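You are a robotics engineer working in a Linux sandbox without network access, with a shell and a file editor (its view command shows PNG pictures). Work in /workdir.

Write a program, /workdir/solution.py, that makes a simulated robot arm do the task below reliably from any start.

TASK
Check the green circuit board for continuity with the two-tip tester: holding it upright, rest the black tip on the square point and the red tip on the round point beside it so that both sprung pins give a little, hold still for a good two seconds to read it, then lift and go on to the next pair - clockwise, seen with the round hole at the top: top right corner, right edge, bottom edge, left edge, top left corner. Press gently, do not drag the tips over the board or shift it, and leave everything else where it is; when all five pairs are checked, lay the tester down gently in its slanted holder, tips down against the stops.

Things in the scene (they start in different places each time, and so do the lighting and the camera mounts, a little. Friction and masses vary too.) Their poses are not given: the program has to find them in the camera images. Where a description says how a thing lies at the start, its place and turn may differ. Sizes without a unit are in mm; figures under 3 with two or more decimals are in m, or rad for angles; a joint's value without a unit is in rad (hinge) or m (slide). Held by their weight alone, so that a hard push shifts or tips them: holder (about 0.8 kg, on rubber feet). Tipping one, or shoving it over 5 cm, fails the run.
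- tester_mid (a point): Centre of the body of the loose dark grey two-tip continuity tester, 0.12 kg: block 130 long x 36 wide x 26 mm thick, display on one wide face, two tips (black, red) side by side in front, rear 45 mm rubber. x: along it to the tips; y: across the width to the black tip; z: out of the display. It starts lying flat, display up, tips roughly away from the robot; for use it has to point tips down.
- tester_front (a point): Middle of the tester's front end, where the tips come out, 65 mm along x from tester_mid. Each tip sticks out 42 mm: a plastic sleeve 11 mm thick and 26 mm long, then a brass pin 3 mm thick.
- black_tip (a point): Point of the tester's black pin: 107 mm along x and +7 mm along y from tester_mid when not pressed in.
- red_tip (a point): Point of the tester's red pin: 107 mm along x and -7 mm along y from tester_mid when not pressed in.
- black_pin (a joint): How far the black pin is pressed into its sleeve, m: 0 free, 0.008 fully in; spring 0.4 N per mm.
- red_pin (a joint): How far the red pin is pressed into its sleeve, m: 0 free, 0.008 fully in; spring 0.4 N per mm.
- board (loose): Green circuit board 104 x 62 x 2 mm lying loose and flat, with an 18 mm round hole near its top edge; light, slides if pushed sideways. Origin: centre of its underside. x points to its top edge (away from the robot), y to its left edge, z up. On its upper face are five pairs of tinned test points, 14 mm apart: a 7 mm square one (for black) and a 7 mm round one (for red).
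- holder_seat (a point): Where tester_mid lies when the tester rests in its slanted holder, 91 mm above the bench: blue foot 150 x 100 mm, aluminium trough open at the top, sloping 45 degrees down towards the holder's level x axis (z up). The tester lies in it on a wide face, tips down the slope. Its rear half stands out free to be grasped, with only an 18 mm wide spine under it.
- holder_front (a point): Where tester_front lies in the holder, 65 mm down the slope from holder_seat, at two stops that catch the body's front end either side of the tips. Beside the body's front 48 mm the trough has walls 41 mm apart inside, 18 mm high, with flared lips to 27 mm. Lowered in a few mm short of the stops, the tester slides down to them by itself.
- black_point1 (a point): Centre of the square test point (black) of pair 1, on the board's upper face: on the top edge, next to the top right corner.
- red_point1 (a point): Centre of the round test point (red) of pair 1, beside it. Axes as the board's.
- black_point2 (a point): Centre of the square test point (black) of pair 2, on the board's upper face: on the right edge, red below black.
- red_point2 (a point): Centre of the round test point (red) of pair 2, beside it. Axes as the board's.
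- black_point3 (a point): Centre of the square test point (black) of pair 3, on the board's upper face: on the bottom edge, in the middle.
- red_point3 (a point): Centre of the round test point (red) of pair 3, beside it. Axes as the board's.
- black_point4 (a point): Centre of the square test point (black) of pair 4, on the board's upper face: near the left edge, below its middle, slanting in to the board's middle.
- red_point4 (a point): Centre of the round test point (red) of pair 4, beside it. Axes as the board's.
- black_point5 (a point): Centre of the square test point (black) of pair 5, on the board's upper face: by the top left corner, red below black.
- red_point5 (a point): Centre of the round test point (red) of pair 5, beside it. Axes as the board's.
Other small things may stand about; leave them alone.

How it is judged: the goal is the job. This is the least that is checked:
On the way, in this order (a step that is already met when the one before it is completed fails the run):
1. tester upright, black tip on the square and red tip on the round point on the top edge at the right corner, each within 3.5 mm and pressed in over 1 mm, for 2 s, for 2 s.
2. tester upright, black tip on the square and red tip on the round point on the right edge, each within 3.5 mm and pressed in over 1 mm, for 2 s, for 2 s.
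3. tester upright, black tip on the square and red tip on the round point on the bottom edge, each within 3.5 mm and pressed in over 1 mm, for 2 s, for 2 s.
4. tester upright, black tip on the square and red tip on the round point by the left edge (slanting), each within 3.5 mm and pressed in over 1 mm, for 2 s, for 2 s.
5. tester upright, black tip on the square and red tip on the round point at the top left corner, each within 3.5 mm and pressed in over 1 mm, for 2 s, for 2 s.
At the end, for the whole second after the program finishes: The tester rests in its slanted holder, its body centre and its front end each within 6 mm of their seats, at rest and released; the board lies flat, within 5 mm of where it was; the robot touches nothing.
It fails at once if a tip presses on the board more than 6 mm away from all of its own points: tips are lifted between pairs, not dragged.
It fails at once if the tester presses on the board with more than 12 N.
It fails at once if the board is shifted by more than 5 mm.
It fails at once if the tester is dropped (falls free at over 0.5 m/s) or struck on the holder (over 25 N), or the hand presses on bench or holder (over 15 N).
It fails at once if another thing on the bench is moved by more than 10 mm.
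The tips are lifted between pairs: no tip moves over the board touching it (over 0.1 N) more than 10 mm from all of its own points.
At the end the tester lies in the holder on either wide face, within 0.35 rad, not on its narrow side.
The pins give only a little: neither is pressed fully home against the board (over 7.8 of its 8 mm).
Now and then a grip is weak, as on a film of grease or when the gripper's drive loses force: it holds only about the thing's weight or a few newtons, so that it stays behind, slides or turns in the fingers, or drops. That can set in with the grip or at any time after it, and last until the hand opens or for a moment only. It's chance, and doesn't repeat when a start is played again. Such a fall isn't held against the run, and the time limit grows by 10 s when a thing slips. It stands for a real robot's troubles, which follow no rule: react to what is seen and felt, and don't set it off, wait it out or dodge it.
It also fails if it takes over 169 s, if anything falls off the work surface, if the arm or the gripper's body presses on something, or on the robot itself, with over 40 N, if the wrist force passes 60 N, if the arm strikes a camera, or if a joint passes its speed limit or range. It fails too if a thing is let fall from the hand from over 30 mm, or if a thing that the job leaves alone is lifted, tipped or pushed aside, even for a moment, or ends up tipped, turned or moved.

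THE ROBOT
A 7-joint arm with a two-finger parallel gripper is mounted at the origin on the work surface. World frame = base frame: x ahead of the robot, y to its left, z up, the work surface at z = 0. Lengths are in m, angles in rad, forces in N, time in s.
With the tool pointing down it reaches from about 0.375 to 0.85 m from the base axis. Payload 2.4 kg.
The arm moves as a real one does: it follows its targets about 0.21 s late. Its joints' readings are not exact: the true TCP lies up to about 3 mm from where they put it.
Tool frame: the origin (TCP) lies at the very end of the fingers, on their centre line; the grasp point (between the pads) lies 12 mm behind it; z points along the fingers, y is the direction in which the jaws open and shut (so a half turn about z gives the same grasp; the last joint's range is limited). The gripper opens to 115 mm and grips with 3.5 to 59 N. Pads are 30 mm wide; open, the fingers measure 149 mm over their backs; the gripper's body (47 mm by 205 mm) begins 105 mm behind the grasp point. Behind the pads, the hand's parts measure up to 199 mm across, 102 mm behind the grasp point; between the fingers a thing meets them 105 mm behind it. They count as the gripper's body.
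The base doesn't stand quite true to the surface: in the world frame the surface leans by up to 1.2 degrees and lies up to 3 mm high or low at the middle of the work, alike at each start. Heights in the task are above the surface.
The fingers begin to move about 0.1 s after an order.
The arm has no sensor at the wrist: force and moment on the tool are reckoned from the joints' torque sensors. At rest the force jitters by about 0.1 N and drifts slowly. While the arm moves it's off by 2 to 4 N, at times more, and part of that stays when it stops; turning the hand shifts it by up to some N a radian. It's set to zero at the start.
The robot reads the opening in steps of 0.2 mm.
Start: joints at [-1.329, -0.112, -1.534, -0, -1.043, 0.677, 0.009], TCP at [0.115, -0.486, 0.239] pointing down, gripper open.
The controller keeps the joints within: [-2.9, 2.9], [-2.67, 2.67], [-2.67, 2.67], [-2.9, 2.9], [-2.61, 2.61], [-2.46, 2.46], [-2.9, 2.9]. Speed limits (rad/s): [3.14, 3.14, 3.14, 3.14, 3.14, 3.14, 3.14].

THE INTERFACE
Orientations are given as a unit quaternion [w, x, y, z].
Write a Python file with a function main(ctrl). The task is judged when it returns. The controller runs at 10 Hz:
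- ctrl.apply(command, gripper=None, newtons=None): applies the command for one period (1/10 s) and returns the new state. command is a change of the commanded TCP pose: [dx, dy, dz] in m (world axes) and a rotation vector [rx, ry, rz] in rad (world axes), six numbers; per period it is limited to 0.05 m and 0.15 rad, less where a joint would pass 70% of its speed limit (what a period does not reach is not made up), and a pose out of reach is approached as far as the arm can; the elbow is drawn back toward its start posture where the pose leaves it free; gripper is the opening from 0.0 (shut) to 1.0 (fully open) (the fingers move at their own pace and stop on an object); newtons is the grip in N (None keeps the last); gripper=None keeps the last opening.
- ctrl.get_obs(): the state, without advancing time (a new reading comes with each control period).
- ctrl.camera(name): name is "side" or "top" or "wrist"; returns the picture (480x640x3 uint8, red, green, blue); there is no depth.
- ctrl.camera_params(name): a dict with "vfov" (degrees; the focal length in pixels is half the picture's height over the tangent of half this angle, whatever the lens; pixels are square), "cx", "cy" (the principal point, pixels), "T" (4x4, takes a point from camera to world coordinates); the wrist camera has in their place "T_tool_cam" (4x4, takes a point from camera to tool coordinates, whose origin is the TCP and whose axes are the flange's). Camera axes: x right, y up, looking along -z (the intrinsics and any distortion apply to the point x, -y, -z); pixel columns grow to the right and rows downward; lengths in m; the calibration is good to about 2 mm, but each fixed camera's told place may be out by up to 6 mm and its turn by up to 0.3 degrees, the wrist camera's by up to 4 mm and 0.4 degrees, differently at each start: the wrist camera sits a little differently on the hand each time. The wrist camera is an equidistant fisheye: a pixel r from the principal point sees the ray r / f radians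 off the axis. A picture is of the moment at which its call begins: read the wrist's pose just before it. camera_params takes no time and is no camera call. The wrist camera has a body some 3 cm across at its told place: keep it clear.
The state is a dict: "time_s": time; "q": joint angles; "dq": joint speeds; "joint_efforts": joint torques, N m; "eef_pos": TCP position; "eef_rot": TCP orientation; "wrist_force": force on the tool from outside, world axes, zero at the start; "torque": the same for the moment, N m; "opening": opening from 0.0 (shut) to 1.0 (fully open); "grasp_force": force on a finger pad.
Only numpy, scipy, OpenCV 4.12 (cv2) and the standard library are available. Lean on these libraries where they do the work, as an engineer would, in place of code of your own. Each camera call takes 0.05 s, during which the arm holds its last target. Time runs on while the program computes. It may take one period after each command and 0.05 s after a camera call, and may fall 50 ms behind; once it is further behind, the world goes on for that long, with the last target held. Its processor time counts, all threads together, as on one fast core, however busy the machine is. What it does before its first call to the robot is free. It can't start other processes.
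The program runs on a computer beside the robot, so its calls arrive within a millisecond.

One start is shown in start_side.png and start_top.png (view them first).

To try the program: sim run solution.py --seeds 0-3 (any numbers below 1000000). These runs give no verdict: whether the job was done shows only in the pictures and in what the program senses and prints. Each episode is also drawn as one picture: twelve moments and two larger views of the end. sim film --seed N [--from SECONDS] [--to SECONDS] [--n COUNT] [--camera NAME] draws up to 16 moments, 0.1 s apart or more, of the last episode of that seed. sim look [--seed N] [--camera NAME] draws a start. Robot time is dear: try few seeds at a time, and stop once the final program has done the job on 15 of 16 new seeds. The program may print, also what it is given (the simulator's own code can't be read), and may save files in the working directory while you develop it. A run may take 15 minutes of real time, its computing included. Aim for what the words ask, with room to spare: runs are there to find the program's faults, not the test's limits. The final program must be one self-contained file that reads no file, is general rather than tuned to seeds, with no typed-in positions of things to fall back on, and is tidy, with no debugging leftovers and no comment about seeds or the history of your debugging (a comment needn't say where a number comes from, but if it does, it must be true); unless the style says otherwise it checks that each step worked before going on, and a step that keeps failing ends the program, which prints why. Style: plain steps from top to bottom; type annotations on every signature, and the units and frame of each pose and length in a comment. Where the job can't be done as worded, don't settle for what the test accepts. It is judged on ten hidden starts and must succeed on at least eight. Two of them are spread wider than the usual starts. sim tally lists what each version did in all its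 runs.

View /workdir/start_side.png

View /workdir/start_top.png

```bash
cd /workdir; ls -la; sim --help; sim run --help; sim look --help; sim film --help; python3 -c "import cv2,scipy,numpy;print(cv2.__version__,scipy.__version__,numpy.__version__)"; nproc
```

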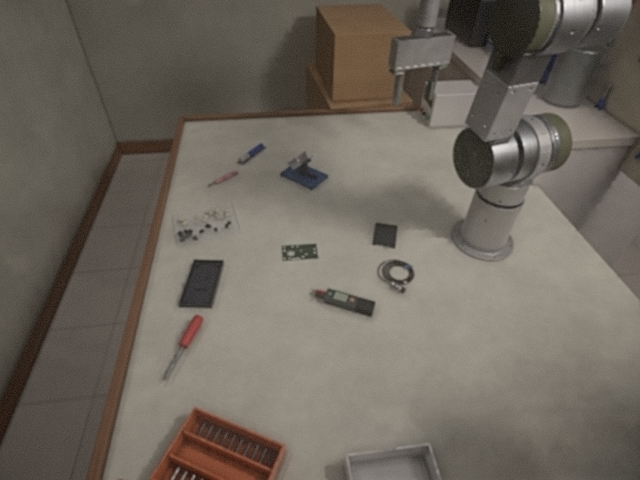

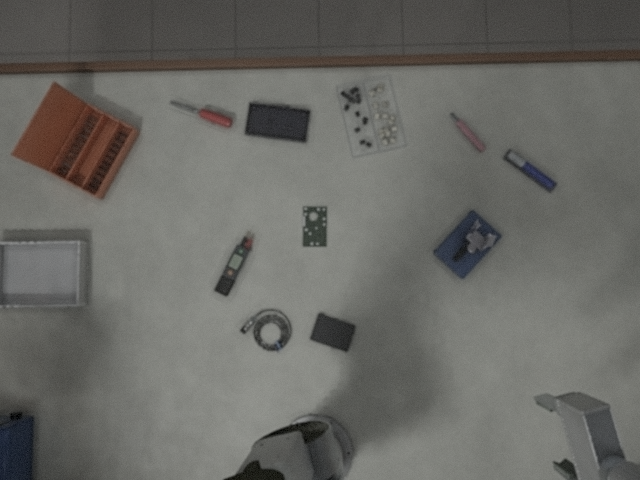

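```text
total 788
drwxr-xr-x  3 agent agent   4096 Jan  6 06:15 .
drwxr-xr-x 23 root  root    4096 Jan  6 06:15 ..
drwxr-xr-x  2 agent agent   4096 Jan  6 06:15 pics
-rw-r--r--  1 agent agent 403551 Jan  1  1970 start_side.png
-rw-r--r--  1 agent agent 388778 Jan  1  1970 start_top.png
usage: sim [-h] {run,look,film,tally} ...

positional arguments:
  {run,look,film,tally}

options:
  -h, --help            show this help message and exit
usage: sim run [-h] [--seeds SEEDS] [--film] program

positional arguments:
  program

options:
  -h, --help     show this help message and exit
  --seeds SEEDS
  --film
usage: sim look [-h] [--seed SEED] [--camera CAMERA]

options:
  -h, --help       show this help message and exit
  --seed SEED
  --camera CAMERA
usage: sim film [-h] [--seed SEED] [--from START] [--to STOP] [--n N]
                [--camera CAMERA]

options:
  -h, --help       show this help message and exit
  --seed SEED
  --from START
  --to STOP
  --n N
  --camera CAMERA
4.12.0 1.16.1 2.3.5
4
```

```bash
cd /workdir; for s in 1 2 3 4; do sim look --seed $s --camera top; done; sim look --seed 1 --camera wrist; sim look --seed 1; ls pics; sim tally
```

```text
picture: /workdir/pics/look_1.png
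picture: /workdir/pics/look_2.png
picture: /workdir/pics/look_3.png
picture: /workdir/pics/look_4.png
picture: /workdir/pics/look_5.png
picture: /workdir/pics/look_6.png
look_1.png
look_2.png
look_3.png
look_4.png
look_5.png
look_6.png
no runs yet
```

```bash
cd /workdir; python3 -c "
import cv2,numpy as np
im=[cv2.imread(f'pics/look_{i}.png') for i in range(1,7)]
print([i.shape for i in im])
cv2.imwrite('m.png',np.vstack([np.hstack(im[0:2]),np.hstack(im[2:4])]))
"
```

View /workdir/m.png

View /workdir/pics/look_5.png

View /workdir/pics/look_6.png

```text
[(480, 640, 3), (480, 640, 3), (480, 640, 3), (480, 640, 3), (480, 640, 3), (480, 640, 3)]
```

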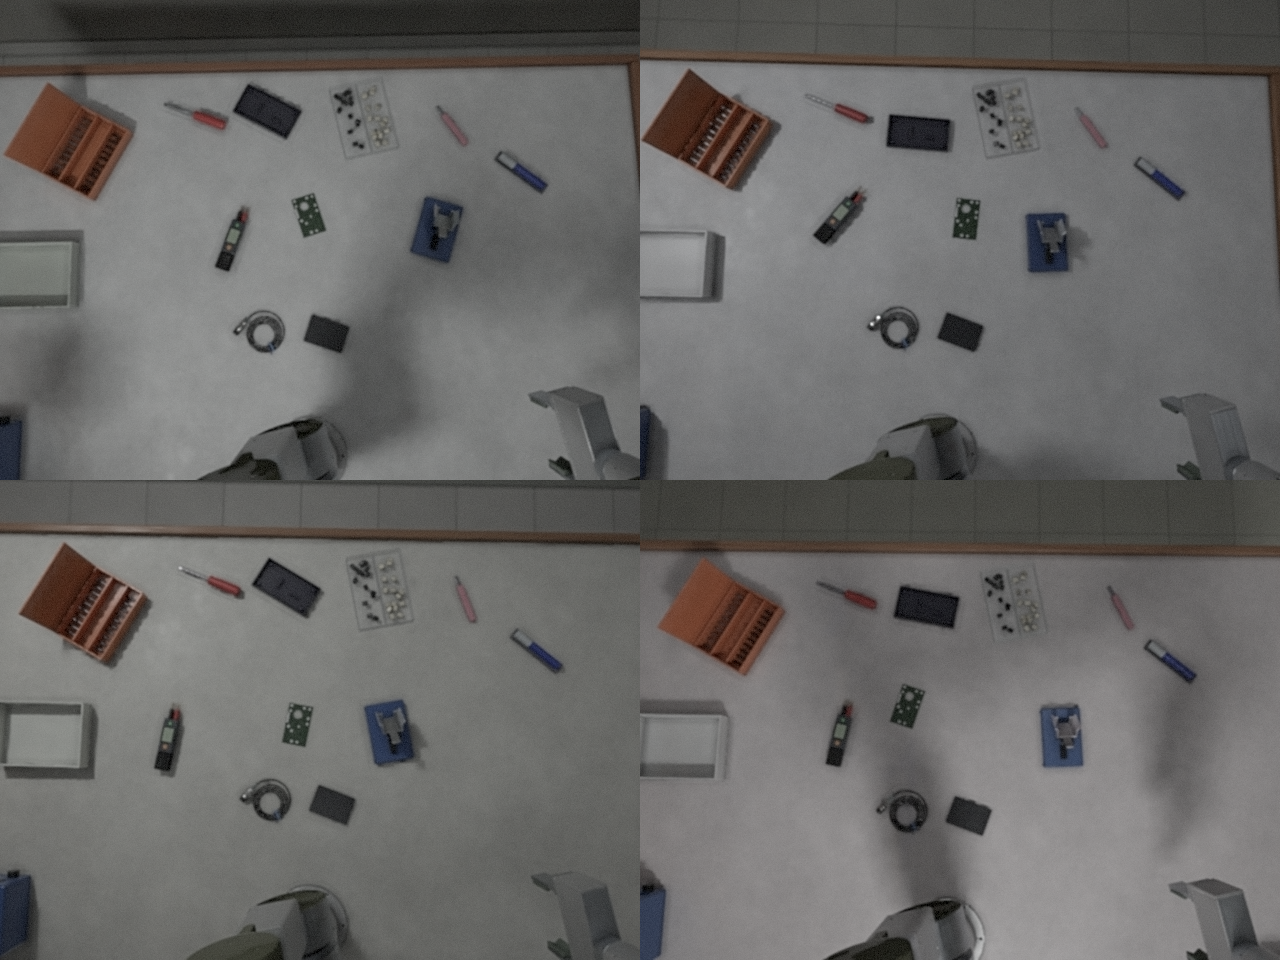

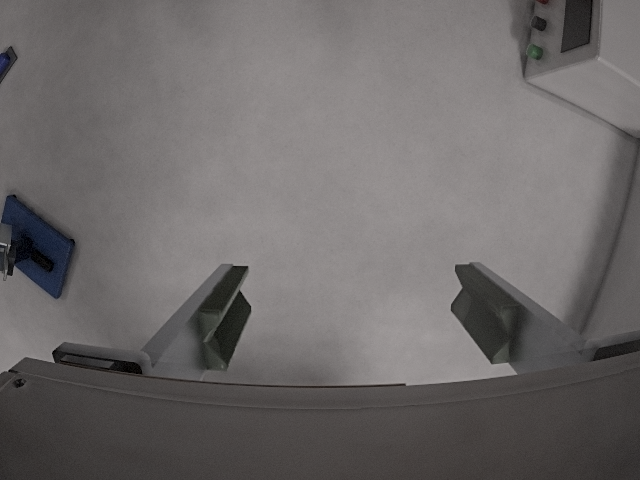

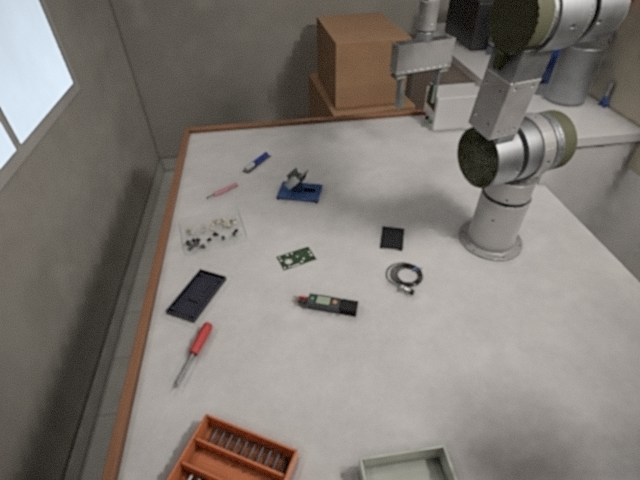

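```bash
cd /workdir; mkdir -p d; cat > p0.py <<'E'
import numpy as np, pickle, os
def main(ctrl):
    np.set_printoptions(precision=4,suppress=True)
    o=ctrl.get_obs(); print(o)
    d={'obs':o}
    for n in ('top','side','wrist'):
        p=ctrl.camera_params(n); print(n,p); d[n]=(ctrl.camera(n),p)
    k=len(os.listdir('d'))
    pickle.dump(d,open(f'd/start{k}.pkl','wb'))
E
sim run p0.py --seeds 1; ls d
```

```text
seed 1: ran (1.45 s)
  peaks (forces smoothed over 0.04 s; joint_speed as a share of its limit): {'wrist_N': 1.12, 'joint_speed': 0.01}
  printed:
    {'time_s': 0.0, 'q': array([-1.3292, -0.1068, -1.5443,  0.0013, -1.0454,  0.6769,  0.0088]), 'dq': array([-0.0043,  0.0201, -0.0246,  0.0044, -0.0084,  0.0065,  0.0011]), 'joint_efforts': array([ -0.074 , -33.0365,  39.0842,  -1.6774,   2.8189,   0.054 ,
             0.0122]), 'eef_pos': array([ 0.1145, -0.4805,  0.2301]), 'eef_rot': array([-0.0068,  0.6201,  0.7845,  0.0061]), 'wrist_force': array([0., 0., 0.]), 'torque': array([ 0.0033, -0.0075,  0.0022]), 'grasp_force': 0.0, 'opening': 0.9994623655913977}
    top {'vfov': 51.62563592326548, 'cx': 312.6714575770181, 'cy': 236.38734967954454, 'T': array([[-0.0201,  0.9938, -0.1098,  0.392 ],
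           [-0.9997, -0.0218, -0.0145, -0.0308],
           [-0.0168,  0.1094,  0.9939,  1.2557],
           [ 0.    ,  0.    ,  0.    ,  1.    ]])}
    side {'vfov': 60.92243803690091, 'cx': 318.10070491965223, 'cy': 234.1829843864857, 'T': array([[-0.9904, -0.0981,  0.0974,  0.6354],
           [ 0.138 , -0.659 ,  0.7394,  0.8375],
           [-0.0084,  0.7457,  0.6662,  0.8465],
           [ 0.    ,  0.    ,  0.    ,  1.    ]])}
    wrist {'vfov': 65.70646984690485, 'cx': 323.0878888978938, 'cy': 240.48658499368506, 'T_tool_cam': array([[-0.0003, -0.9733, -0.2296, -0.071 ],
           [-1.    , -0.0001,  0.0016,  0.0195],
           [-0.0016,  0.2296, -0.9733, -0.1935],
           [ 0.    ,  0.    ,  0.    ,  1.    ]])}
1 run
start0.pkl
```

```bash
cd /workdir; cat > u.py <<'E'
import numpy as np, pickle, cv2
np.set_printoptions(precision=4,suppress=True,linewidth=160)
def bp(p,uv,z):
    f=240/np.tan(np.radians(p['vfov'])/2)
    d=p['T'][:3,:3]@np.array([(uv[0]-p['cx'])/f,-(uv[1]-p['cy'])/f,-1]); o=p['T'][:3,3]
    return o+d*(z-o[2])/d[2]
E
python3 -c "
from u import *
d=pickle.load(open('d/start0.pkl','rb'));im,p=d['top']
for uv,z in (((233,240),.02),((246,208),.013),((222,269),.02),((309,215),0),((437,229),.01),((265,331),0),((327,333),0)): print(bp(p,uv,z))
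cv2.imwrite('m.png',cv2.resize(im[170:290,190:490,::-1],None,fx=4,fy=4,interpolation=cv2.INTER_CUBIC))
"
```

View /workdir/m.png

```text
[0.5237 0.1874 0.02  ]
[0.6055 0.1553 0.013 ]
[0.4516 0.2151 0.02  ]
[ 0.5859 -0.0042  0.    ]
[ 0.5414 -0.3263  0.01  ]
[0.2956 0.1113 0.    ]
[ 0.2877 -0.0433  0.    ]
```

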